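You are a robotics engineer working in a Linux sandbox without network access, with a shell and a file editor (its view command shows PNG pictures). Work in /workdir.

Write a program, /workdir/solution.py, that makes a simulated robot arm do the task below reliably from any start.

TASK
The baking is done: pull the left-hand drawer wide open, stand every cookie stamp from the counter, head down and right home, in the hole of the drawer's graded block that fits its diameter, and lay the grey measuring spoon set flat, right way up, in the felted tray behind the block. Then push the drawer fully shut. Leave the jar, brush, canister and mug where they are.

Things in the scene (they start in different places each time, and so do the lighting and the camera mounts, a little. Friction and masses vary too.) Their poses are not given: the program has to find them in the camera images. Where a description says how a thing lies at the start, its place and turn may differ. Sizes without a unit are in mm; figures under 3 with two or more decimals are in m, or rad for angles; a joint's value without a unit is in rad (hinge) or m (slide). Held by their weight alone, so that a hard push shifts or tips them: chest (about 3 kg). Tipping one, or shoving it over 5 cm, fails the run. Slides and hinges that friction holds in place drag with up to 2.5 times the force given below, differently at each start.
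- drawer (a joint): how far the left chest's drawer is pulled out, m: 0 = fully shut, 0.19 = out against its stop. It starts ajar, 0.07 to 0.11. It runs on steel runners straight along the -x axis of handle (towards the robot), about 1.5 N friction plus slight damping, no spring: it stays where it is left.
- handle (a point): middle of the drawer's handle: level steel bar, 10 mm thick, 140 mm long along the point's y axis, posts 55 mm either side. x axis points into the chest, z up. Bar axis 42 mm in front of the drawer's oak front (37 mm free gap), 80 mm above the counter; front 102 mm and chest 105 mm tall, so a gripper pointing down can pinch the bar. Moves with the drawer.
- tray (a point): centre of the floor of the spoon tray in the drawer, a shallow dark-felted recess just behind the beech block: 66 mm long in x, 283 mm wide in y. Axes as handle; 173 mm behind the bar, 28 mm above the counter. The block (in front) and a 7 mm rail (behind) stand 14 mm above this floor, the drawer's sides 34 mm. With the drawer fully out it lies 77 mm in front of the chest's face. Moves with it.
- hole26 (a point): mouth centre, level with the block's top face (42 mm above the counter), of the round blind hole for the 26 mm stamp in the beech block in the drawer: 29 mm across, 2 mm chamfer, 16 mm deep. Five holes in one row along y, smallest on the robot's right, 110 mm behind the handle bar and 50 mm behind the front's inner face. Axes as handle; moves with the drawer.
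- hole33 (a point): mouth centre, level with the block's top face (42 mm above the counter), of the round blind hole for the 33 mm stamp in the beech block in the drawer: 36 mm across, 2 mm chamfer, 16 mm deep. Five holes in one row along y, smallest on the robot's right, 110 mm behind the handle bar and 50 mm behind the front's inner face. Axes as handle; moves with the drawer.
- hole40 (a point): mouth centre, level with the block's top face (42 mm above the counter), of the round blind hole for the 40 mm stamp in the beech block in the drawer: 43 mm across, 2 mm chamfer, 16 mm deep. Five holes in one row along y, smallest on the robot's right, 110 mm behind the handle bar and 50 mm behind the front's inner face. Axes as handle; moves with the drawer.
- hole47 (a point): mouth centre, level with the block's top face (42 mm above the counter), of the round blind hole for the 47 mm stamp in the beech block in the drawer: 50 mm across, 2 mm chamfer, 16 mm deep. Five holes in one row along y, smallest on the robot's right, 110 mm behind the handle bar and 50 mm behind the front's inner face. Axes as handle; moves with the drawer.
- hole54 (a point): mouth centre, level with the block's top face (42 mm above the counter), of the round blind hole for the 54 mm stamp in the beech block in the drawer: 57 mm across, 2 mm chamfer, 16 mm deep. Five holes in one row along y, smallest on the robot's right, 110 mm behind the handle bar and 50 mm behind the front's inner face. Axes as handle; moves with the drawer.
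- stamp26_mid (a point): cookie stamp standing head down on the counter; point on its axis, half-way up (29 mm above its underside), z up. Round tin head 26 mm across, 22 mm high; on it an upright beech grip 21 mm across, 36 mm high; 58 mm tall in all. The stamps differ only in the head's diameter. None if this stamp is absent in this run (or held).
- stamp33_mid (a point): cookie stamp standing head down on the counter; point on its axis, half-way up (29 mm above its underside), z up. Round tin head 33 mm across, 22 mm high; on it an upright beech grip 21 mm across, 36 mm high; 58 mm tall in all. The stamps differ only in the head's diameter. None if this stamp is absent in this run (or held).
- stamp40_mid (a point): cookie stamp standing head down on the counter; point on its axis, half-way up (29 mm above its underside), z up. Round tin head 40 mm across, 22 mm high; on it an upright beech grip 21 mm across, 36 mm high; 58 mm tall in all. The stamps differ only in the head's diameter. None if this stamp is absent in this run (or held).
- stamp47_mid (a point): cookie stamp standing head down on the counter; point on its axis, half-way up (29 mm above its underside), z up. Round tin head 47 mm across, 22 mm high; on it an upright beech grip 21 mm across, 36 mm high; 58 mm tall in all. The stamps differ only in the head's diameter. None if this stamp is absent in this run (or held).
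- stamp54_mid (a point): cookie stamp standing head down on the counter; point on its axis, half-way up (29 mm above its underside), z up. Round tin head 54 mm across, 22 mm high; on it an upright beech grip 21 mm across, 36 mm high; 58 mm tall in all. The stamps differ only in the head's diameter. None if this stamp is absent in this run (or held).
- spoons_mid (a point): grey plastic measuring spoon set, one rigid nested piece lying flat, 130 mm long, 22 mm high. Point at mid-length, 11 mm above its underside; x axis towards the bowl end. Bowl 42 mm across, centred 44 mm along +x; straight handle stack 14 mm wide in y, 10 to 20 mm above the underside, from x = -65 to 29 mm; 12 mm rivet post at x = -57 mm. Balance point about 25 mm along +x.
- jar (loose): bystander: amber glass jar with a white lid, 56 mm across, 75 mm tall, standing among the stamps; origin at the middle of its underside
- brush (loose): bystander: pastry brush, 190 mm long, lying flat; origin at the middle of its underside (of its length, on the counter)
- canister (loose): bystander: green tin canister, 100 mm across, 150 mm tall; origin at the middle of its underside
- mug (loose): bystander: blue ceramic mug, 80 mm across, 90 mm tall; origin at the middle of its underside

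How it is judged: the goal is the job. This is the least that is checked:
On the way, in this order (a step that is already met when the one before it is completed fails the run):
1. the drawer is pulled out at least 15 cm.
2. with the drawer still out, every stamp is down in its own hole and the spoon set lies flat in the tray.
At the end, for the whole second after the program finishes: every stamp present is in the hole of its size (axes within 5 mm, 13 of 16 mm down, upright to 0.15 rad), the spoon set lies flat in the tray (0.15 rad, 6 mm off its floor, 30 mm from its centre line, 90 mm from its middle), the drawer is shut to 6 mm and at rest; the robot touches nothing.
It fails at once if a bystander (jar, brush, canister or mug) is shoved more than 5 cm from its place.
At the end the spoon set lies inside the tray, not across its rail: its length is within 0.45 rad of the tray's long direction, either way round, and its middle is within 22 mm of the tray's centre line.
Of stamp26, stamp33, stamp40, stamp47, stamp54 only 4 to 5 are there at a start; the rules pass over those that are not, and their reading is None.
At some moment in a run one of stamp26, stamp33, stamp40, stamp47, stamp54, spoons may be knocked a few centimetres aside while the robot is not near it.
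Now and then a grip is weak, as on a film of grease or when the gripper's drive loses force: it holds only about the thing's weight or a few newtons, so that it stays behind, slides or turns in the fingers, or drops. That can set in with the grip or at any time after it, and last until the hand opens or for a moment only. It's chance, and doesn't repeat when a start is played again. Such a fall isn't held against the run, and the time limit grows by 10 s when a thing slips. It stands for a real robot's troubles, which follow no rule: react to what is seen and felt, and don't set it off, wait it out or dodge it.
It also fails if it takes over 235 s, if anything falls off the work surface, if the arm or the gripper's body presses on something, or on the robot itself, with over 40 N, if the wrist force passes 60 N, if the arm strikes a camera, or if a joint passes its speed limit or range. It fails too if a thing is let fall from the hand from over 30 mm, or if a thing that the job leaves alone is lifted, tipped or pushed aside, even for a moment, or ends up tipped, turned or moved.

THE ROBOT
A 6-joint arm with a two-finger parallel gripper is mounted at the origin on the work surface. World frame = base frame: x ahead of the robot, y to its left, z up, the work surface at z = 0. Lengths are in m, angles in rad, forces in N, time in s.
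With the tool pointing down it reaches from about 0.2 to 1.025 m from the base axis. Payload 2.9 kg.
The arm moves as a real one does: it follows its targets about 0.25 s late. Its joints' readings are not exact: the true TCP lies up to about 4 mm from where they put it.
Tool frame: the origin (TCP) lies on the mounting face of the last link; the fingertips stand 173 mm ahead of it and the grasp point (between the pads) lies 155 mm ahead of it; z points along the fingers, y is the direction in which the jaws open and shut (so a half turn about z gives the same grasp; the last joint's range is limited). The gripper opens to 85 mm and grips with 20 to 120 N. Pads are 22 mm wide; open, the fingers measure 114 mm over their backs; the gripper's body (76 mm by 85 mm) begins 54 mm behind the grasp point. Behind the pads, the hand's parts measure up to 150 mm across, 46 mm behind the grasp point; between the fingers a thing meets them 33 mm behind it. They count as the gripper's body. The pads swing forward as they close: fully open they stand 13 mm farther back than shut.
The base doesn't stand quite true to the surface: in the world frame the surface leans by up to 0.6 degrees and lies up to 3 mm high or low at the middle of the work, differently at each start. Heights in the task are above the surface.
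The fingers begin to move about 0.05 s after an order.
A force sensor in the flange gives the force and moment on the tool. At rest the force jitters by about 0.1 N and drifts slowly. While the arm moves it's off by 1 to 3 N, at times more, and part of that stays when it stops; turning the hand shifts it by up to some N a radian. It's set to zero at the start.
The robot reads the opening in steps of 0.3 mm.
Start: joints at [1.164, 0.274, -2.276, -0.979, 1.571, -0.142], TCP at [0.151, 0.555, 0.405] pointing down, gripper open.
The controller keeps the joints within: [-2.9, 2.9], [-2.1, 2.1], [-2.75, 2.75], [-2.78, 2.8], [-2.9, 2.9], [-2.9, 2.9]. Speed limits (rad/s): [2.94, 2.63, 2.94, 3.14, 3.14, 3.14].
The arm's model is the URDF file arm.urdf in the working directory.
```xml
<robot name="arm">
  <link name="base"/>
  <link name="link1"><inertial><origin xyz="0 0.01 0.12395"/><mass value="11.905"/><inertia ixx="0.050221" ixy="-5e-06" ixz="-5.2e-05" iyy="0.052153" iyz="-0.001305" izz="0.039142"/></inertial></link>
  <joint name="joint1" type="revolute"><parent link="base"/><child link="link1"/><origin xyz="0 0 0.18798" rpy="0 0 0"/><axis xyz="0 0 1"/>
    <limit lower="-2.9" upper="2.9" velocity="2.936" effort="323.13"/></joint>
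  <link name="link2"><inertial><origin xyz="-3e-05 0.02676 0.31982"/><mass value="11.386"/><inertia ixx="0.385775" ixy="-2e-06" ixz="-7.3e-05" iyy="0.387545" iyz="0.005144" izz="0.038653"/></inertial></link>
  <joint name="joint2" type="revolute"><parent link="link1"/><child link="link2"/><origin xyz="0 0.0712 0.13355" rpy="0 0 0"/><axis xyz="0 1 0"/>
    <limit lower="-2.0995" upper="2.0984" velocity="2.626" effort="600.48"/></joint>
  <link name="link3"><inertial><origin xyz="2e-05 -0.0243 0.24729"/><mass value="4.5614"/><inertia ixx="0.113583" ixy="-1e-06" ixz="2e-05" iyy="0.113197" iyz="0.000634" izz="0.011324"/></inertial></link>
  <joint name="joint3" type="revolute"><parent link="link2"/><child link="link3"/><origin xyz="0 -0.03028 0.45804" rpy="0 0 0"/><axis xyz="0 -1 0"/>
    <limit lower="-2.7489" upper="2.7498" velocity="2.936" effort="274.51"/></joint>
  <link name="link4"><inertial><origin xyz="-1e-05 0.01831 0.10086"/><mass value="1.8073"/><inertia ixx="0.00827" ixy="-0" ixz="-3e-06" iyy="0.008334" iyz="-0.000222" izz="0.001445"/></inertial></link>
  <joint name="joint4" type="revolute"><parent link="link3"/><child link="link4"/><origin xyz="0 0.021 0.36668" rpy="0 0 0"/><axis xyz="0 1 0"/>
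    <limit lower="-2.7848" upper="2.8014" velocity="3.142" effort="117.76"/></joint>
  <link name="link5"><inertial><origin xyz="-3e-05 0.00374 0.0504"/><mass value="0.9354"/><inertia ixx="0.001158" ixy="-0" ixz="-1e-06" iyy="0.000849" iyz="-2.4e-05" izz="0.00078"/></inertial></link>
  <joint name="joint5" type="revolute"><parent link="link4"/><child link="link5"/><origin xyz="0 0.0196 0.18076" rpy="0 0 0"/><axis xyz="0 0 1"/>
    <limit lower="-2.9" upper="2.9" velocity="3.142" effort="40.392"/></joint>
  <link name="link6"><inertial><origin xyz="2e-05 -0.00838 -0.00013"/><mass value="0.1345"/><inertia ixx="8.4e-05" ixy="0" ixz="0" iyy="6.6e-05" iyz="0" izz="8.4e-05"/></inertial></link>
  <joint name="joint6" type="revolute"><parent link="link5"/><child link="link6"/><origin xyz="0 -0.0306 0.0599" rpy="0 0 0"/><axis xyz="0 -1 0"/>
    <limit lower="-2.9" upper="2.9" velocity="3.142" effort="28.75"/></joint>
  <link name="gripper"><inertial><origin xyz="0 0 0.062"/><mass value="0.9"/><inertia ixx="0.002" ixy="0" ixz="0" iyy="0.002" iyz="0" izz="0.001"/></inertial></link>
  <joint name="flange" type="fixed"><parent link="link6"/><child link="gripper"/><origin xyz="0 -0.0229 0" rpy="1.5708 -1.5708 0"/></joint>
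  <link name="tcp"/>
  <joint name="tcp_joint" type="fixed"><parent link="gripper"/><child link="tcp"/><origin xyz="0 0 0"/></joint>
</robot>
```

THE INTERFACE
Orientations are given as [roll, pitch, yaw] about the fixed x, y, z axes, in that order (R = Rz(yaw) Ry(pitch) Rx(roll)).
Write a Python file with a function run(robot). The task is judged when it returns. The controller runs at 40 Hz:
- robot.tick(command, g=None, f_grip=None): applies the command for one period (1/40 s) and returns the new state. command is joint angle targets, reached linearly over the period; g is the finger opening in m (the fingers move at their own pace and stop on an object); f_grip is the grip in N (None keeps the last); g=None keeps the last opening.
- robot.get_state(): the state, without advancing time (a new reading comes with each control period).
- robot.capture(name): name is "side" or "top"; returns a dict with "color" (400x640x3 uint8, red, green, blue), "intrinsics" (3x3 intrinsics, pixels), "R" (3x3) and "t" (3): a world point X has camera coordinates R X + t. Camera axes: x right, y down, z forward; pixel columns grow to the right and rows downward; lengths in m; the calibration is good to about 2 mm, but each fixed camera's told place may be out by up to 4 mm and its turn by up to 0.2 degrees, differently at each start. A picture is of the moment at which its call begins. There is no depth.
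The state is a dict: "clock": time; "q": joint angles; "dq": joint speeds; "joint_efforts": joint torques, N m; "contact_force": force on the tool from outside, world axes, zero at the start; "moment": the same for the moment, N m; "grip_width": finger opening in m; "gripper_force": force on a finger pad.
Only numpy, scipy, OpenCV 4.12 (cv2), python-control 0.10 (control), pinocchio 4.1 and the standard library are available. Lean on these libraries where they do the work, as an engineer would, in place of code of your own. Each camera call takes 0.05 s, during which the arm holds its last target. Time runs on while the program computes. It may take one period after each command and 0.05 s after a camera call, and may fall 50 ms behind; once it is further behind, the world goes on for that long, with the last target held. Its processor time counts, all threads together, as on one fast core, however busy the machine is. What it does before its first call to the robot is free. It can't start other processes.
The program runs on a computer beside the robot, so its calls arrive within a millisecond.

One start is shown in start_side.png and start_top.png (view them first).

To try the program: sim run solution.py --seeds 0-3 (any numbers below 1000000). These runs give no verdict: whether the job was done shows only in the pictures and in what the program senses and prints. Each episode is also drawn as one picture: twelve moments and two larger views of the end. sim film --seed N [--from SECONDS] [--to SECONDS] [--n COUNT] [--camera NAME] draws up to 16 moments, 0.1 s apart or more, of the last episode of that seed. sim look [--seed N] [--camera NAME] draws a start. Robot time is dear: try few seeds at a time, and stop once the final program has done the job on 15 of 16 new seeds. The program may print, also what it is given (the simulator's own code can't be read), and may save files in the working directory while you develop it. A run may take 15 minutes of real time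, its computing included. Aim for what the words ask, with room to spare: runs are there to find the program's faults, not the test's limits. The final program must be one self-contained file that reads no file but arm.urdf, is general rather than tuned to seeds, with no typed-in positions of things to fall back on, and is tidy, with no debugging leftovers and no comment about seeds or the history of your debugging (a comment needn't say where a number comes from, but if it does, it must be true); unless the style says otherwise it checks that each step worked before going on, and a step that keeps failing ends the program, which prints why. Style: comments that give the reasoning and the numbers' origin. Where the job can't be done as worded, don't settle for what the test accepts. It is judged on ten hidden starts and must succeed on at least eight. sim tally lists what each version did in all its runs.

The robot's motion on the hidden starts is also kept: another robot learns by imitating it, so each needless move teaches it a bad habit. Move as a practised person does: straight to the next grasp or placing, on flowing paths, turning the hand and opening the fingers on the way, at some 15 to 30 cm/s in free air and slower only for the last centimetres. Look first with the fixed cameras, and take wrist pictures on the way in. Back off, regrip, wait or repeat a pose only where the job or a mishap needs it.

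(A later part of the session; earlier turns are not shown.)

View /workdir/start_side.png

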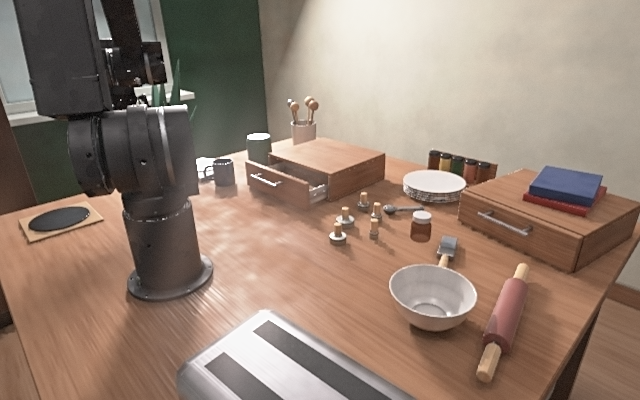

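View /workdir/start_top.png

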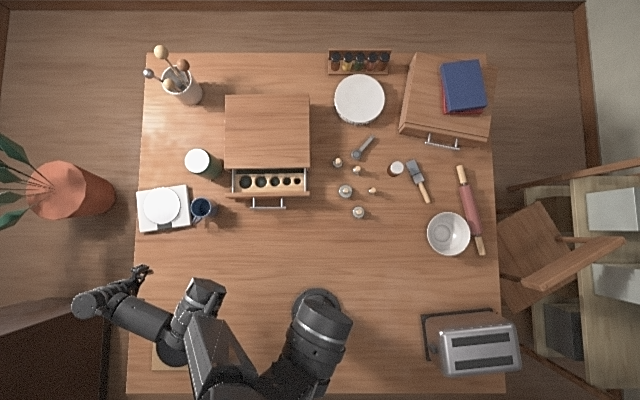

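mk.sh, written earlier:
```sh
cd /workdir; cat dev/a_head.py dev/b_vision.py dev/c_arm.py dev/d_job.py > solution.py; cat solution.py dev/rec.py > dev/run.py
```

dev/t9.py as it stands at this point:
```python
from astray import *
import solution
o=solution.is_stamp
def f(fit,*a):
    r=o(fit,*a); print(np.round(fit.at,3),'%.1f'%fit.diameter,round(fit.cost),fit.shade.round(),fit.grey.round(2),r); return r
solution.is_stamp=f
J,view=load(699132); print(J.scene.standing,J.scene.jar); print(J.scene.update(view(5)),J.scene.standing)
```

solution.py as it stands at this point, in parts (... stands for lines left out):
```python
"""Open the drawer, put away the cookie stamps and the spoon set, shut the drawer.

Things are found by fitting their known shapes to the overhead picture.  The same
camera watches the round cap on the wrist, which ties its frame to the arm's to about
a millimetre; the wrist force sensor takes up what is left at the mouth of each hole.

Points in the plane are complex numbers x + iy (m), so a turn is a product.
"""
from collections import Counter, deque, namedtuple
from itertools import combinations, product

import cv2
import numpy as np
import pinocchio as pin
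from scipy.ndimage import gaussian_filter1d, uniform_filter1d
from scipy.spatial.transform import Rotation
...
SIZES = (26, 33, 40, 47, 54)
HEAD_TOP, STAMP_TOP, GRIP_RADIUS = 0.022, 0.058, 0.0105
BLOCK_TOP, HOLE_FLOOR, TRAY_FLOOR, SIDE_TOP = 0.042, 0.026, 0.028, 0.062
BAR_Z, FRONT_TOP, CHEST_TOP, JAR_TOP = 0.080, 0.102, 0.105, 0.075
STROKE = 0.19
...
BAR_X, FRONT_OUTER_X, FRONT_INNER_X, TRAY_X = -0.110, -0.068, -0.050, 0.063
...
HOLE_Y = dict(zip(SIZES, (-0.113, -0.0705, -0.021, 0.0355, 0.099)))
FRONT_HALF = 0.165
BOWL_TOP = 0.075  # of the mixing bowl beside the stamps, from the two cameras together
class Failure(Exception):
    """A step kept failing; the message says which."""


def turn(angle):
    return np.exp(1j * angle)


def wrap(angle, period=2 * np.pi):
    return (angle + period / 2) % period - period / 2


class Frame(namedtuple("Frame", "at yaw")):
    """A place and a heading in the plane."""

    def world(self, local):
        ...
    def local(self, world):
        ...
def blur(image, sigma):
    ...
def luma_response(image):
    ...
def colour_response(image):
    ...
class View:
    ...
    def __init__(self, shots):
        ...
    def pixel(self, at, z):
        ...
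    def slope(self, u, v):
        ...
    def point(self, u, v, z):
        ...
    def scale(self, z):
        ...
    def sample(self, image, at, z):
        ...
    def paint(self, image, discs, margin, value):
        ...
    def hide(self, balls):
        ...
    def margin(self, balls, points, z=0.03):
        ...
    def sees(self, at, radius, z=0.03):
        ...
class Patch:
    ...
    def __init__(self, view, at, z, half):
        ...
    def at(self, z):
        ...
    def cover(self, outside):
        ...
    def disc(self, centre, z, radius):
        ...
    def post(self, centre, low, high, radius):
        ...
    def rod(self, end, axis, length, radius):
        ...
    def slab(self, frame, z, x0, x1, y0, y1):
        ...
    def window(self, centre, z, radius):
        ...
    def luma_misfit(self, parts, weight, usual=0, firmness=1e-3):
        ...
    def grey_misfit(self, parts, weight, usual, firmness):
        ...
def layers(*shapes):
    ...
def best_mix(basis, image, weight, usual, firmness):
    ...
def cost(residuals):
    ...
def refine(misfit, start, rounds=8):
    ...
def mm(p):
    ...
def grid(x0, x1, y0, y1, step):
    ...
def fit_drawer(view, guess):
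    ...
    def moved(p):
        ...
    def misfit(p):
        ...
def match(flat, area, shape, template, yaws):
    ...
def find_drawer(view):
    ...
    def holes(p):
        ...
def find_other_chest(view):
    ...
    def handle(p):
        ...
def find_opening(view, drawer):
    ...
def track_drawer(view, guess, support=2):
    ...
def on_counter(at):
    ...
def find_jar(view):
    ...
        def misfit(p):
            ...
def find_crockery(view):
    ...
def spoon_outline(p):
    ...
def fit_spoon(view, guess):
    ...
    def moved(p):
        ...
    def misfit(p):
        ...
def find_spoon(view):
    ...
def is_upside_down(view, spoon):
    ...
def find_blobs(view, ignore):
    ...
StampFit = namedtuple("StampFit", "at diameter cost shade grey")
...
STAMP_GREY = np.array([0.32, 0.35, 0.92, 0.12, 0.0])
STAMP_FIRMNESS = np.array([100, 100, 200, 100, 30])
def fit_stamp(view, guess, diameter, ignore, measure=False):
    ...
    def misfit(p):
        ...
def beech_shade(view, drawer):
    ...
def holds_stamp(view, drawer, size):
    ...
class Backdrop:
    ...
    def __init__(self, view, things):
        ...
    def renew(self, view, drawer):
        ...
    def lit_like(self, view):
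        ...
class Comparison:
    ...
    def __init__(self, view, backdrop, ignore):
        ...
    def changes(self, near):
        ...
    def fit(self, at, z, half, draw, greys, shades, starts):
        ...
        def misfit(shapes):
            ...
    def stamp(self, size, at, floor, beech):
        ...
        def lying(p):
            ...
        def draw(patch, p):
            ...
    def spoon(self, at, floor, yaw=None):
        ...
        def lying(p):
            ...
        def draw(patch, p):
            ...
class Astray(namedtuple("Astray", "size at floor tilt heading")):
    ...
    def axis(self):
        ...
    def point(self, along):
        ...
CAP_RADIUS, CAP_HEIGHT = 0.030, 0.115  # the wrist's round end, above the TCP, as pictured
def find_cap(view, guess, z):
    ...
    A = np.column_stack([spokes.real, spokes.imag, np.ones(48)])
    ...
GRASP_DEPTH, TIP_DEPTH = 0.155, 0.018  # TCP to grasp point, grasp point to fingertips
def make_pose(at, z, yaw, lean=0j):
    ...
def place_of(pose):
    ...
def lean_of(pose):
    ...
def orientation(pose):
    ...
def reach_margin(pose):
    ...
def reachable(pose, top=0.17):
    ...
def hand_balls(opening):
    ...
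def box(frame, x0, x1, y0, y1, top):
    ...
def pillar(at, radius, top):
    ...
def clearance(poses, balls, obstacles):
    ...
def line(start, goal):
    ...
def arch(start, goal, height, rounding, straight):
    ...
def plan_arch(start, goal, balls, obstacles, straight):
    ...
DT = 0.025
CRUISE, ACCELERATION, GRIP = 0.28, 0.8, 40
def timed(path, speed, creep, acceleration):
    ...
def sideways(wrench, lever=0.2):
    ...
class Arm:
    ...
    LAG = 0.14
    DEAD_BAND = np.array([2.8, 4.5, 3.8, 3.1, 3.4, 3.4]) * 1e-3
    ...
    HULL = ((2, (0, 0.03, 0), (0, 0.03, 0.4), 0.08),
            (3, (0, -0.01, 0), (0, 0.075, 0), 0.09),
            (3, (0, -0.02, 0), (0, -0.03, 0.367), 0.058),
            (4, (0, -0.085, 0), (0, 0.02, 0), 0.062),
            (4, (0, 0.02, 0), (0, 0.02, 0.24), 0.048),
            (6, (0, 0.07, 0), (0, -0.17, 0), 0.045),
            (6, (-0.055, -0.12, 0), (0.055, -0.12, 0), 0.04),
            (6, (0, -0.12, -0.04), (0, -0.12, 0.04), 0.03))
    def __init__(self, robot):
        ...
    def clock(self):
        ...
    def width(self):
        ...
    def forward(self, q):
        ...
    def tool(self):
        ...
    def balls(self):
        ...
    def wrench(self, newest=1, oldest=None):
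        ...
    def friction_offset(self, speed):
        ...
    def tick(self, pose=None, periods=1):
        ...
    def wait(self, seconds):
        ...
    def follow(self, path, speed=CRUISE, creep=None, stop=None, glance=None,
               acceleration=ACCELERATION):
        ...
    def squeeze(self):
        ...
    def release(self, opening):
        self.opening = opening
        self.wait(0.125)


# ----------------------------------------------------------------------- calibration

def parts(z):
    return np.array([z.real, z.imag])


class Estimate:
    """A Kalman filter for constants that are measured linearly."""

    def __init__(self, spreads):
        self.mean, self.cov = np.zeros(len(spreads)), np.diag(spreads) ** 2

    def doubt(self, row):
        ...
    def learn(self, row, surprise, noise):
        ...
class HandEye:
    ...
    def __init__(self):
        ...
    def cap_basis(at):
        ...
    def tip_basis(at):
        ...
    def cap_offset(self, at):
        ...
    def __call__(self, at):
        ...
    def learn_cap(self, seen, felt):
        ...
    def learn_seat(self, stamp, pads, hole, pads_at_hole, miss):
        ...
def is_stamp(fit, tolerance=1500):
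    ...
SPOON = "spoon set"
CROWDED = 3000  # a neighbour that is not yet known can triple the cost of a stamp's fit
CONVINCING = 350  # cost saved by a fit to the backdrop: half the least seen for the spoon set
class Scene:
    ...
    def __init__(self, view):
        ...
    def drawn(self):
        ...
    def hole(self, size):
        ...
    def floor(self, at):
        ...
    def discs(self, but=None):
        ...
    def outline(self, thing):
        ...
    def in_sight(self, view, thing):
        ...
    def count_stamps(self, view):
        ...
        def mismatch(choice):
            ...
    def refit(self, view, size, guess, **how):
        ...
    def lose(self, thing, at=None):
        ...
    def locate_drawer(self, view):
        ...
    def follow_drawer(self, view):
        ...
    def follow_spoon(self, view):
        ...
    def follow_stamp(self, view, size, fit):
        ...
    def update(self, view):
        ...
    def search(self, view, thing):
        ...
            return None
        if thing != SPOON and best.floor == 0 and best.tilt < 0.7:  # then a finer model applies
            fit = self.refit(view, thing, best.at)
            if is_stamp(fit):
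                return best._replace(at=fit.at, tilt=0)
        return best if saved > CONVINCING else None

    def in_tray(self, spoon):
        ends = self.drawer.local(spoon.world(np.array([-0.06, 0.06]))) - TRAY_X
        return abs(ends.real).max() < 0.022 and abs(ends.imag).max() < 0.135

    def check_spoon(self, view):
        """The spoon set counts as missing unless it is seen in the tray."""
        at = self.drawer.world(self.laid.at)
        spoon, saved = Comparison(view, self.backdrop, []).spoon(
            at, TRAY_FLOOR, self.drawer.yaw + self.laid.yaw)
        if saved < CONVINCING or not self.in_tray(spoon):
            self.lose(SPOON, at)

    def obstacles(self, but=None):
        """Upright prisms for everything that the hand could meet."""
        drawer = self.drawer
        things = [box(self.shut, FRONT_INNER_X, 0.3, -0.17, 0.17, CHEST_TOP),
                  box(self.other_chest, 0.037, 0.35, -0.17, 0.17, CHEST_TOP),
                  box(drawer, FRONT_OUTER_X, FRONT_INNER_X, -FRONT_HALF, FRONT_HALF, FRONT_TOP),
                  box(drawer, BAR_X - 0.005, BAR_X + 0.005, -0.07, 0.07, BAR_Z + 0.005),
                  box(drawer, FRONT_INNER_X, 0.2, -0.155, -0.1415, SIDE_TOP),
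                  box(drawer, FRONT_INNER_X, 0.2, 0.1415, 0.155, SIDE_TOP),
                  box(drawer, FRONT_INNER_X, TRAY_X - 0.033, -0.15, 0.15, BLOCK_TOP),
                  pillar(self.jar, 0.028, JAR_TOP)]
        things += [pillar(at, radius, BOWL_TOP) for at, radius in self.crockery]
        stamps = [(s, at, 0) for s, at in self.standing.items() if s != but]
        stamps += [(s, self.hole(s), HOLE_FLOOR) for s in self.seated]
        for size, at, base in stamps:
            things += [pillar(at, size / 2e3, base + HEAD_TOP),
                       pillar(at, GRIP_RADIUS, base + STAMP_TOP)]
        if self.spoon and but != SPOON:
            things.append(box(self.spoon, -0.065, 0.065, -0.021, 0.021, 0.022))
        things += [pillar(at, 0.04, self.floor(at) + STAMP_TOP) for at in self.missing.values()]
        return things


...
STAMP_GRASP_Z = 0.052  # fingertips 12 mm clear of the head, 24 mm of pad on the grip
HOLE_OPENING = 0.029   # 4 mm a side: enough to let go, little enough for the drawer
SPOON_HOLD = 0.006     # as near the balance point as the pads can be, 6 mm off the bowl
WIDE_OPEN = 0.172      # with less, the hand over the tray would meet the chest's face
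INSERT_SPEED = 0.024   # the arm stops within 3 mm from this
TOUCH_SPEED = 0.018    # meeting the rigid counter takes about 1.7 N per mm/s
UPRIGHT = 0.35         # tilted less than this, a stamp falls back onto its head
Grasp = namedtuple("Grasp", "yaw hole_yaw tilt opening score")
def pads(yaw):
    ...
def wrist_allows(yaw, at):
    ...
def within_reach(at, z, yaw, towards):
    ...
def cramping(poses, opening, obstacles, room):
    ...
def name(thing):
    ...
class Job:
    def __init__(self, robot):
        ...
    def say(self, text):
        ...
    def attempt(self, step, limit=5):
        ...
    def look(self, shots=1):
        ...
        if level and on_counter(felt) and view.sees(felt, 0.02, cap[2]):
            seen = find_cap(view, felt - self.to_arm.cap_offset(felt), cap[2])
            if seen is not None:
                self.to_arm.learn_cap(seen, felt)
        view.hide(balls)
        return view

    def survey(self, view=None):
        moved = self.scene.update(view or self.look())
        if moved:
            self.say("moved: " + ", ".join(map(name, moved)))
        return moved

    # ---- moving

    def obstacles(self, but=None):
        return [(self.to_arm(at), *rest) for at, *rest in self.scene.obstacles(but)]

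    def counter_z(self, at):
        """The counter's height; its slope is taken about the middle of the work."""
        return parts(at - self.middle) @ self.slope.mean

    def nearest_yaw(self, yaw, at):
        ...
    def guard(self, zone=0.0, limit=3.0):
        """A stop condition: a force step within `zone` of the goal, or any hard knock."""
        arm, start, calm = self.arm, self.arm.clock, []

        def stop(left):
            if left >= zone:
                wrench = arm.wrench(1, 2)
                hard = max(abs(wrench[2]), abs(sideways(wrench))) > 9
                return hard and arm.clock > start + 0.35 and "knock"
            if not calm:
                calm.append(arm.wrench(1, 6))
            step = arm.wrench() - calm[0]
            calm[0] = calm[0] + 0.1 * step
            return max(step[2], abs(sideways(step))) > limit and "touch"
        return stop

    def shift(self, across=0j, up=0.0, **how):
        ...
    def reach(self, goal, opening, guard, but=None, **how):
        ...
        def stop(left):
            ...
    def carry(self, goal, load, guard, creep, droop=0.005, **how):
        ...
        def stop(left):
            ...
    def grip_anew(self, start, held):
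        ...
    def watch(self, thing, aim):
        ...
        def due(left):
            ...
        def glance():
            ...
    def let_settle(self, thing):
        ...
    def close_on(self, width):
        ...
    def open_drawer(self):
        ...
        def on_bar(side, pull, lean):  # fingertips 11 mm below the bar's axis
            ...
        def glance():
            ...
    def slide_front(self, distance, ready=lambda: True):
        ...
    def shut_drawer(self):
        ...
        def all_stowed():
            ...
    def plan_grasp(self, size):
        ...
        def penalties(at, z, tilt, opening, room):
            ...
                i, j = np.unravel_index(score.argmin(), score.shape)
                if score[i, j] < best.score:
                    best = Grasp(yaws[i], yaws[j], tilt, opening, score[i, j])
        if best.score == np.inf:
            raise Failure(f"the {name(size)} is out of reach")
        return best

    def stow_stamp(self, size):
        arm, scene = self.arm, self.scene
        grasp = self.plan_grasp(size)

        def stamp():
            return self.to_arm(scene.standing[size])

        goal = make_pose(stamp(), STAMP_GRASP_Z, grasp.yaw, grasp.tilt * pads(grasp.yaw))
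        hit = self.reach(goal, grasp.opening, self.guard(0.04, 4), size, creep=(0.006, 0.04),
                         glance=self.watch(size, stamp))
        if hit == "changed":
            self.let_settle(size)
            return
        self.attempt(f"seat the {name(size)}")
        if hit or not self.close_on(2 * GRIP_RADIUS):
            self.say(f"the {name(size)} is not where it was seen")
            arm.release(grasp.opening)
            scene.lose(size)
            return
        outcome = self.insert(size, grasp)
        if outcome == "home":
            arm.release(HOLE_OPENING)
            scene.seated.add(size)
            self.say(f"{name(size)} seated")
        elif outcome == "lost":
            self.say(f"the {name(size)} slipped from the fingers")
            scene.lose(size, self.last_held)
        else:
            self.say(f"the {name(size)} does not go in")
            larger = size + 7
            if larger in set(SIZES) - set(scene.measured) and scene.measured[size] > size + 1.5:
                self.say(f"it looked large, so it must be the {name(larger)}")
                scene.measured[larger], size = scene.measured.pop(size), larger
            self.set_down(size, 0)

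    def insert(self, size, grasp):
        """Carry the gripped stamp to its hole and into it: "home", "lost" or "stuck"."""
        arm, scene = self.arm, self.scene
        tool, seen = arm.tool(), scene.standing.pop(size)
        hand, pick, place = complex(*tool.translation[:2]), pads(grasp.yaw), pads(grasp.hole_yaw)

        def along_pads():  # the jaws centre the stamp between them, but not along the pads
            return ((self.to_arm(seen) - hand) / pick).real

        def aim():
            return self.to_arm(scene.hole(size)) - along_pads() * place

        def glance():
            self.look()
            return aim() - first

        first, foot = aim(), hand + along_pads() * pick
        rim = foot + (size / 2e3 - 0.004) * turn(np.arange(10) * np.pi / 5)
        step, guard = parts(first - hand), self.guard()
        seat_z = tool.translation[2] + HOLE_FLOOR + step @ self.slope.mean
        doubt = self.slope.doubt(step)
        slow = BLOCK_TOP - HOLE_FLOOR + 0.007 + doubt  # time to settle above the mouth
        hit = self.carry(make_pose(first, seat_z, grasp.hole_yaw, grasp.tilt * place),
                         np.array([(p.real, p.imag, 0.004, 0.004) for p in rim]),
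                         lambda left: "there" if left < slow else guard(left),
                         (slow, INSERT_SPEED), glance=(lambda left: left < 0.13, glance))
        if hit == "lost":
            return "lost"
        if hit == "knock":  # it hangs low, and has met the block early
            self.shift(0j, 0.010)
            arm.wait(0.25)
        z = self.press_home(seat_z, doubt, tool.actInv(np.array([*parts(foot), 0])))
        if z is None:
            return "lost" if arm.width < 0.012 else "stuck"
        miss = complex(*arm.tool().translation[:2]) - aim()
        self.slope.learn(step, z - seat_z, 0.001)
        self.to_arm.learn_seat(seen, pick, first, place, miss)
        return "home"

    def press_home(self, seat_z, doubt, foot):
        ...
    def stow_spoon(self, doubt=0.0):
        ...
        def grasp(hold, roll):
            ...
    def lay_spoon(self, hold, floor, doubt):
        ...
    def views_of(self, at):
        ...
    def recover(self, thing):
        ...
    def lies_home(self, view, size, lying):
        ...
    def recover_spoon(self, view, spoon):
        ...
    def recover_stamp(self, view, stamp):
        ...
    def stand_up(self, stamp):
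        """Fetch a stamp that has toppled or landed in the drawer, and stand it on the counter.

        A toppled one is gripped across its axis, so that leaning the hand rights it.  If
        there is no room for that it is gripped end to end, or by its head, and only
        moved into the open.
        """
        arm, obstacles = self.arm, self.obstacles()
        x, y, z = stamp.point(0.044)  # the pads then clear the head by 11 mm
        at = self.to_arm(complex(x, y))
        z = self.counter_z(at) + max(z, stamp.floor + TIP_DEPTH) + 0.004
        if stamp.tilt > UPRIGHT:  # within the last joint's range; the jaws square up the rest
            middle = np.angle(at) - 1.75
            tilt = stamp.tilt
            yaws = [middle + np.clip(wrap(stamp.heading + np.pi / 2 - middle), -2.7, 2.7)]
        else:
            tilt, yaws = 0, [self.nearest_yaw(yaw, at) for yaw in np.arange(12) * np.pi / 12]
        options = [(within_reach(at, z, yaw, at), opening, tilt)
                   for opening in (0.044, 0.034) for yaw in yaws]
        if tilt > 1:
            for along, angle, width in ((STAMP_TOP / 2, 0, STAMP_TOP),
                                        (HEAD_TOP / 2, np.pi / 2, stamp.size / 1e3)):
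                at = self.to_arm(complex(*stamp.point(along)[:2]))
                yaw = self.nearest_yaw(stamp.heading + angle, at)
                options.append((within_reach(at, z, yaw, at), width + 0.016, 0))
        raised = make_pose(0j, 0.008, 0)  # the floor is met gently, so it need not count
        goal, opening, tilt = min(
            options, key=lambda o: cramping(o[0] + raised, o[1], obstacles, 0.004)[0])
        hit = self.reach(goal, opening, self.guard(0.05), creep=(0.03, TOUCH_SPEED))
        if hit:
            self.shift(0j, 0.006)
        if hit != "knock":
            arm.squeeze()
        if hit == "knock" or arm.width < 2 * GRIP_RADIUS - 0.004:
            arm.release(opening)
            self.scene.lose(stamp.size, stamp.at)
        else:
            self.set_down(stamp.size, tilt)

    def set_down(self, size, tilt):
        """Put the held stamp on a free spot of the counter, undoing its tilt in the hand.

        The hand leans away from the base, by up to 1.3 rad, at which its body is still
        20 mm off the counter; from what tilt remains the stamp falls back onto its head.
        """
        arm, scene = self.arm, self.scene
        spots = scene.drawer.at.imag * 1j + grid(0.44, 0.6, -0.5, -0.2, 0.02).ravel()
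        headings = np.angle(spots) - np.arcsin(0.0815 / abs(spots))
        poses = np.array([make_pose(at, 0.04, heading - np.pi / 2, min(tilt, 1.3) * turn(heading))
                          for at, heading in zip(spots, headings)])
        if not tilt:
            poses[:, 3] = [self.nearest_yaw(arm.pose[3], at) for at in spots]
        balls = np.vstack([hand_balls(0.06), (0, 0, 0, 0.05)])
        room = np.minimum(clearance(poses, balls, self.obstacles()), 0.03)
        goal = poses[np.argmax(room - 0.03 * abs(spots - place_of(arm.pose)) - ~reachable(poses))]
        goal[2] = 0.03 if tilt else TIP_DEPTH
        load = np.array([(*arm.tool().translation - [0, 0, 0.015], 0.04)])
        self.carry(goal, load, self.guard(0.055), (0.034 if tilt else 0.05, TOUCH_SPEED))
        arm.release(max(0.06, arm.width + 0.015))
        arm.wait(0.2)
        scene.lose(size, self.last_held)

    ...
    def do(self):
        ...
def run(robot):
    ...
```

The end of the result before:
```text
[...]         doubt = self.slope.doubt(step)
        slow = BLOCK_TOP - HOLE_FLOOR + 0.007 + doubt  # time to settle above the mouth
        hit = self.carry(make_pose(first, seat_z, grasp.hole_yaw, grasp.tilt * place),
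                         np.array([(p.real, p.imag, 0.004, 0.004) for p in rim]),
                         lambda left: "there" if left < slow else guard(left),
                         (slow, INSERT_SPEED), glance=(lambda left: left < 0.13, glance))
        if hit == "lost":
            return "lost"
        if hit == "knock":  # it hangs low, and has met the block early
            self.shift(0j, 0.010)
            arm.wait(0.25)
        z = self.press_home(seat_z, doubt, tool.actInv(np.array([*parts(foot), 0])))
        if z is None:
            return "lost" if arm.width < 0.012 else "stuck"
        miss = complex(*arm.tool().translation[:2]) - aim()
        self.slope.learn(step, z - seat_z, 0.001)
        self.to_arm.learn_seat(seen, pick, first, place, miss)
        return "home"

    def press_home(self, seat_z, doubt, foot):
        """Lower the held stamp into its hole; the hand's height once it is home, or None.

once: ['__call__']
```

```bash
cd /workdir && python3 - <<'EOF'
import re
def R(a,b):
    global s
    assert a in s,a
    s=s.replace(a,b)
p='dev/a_head.py'; s=open(p).read()
R('''camera watches the round cap on the wrist, which ties its frame to the arm's to about
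a millimetre; the wrist force sensor takes up what is left at the mouth of each hole.
''','''camera watches the round cap on the wrist, which ties its frame to the arm's; the
wrist force sensor takes up the few millimetres that are left at the mouth of each
hole.  A thing that is knocked or dropped is looked for and picked up again.
''')
R('''def wrap(angle, period=2 * np.pi):
    return (angle + period / 2) % period - period / 2
''','''def xy(point):
    return np.array([point.real, point.imag])
''')
open(p,'w').write(s)
p='dev/d_job.py'; s=open(p).read()
R('''def parts(z):
    return np.array([z.real, z.imag])


''','')
s=re.sub(r'\bparts\(','xy(',s)
R('''            yaws = [middle + np.clip(wrap(stamp.heading + np.pi / 2 - middle), -2.7, 2.7)]''','''            yaws = [middle + np.clip(np.angle(1j * turn(stamp.heading - middle)), -2.7, 2.7)]''')
R('''        step, guard = xy(first - hand), self.guard()
''','''        step, guard = xy(first - hand), self.guard(0.036, 5)
''')
R('''        if hit == "knock":  # it hangs low, and has met the block early
            self.shift(0j, 0.010)''','''        if hit != "there":  # it hangs low, and has met the block early
            self.shift(0j, 0.014)''')
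R('''    def survey(self, view=None):
''','''    def survey(self, view=None):
        """Bring the scene up to date; returns the things that have moved."""
''')
R('''    def obstacles(self, but=None):
        return [(self.to_arm''','''    def obstacles(self, but=None):
        """The scene's obstacles in the arm's frame."""
        return [(self.to_arm''')
R('''        """A stop condition: a force step within `zone` of the goal, or any hard knock."""''','''        """A stop condition: a force step within `zone` of the goal, or any hard knock.

        Steps are judged against a running mean, since the sensor drifts.  The first
        0.35 s are let pass, as the hand may still bear on what it is leaving.
        """''')
R('''    def stow_stamp(self, size):
''','''    def stow_stamp(self, size):
        """One try at taking a standing stamp to its hole."""
''')
R('''        spots = scene.drawer.at.imag * 1j + grid''','''        # Candidates are to the right of the drawer, where the hand has its full reach.
        spots = scene.drawer.at.imag * 1j + grid''')
R('''    def in_tray(self, spoon):
''','''    def in_tray(self, spoon):
        """Whether both ends lie well inside the 66 by 283 mm recess."""
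''')
open(p,'w').write(s)
EOF
sh dev/mk.sh; awk 'length>100{print FILENAME": "FNR": "length}' solution.py; grep -n "wrap(" solution.py; python3 -c "import solution"; md5sum solution.py; sim run solution.py --seeds 200-203
```

```text
667a0018521317205ffe4aa60ee5a3f1  solution.py
seed 200: ran (44.31 s, 0.21 s of it while the program computed)
  peaks (forces smoothed over 0.04 s; joint_speed as a share of its limit): {'wrist_N': 15.8, 'joint_speed': 0.48}
  printed:
      0.0 s  stamps on the counter: [26, 40, 47, 54]
      5.1 s  handle drawn out to 187 mm
     11.6 s  54 mm stamp seated
     20.3 s  47 mm stamp seated
     26.3 s  40 mm stamp seated
     32.5 s  26 mm stamp seated
     38.0 s  spoon set laid in the tray
     43.0 s  the drawer is shut
seed 201: ran (47.05 s, 0.42 s of it while the program computed)
  peaks (forces smoothed over 0.04 s; joint_speed as a share of its limit): {'wrist_N': 14.62, 'joint_speed': 0.46}
  printed:
      0.0 s  stamps on the counter: [26, 33, 40, 54]
      4.7 s  handle drawn out to 185 mm
     10.8 s  54 mm stamp seated
     10.8 s  moved: 40 mm stamp
     12.4 s  moved: 40 mm stamp
     14.4 s  found the 40 mm stamp
     20.2 s  40 mm stamp seated
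     26.8 s  33 mm stamp seated
     35.1 s  26 mm stamp seated
     40.6 s  spoon set laid in the tray
     45.8 s  the drawer is shut
seed 202: ran (55.49 s, 0.22 s of it while the program computed)
  peaks (forces smoothed over 0.04 s; joint_speed as a share of its limit): {'wrist_N': 14.32, 'joint_speed': 0.44}
  printed:
      0.0 s  stamps on the counter: [26, 33, 40, 47, 54]
      4.7 s  handle drawn out to 186 mm
     12.4 s  54 mm stamp seated
     21.1 s  47 mm stamp seated
     29.2 s  40 mm stamp seated
     29.2 s  moved: 33 mm stamp
     35.1 s  33 mm stamp seated
     42.3 s  26 mm stamp seated
     49.1 s  spoon set laid in the tray
     54.2 s  the drawer is shut
seed 203: ran (47.96 s, 0.76 s of it while the program computed)
  peaks (forces smoothed over 0.04 s; joint_speed as a share of its limit): {'wrist_N': 15.3, 'joint_speed': 0.51}
  printed:
      0.0 s  stamps on the counter: [26, 40, 47, 54]
      5.0 s  handle drawn out to 187 mm
     13.8 s  54 mm stamp seated
     13.8 s  moved: spoon set
     13.8 s  found the spoon set
     21.2 s  spoon set laid in the tray
     28.6 s  47 mm stamp seated
     36.2 s  40 mm stamp seated
     41.9 s  26 mm stamp seated
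     46.7 s  the drawer is shut
seed 200 drawn, picture: /workdir/pics/film_60_200.png
seed 201 drawn, picture: /workdir/pics/film_60_201.png
seed 202 drawn, picture: /workdir/pics/film_60_202.png
seed 203 drawn, picture: /workdir/pics/film_60_203.png
4 run
```

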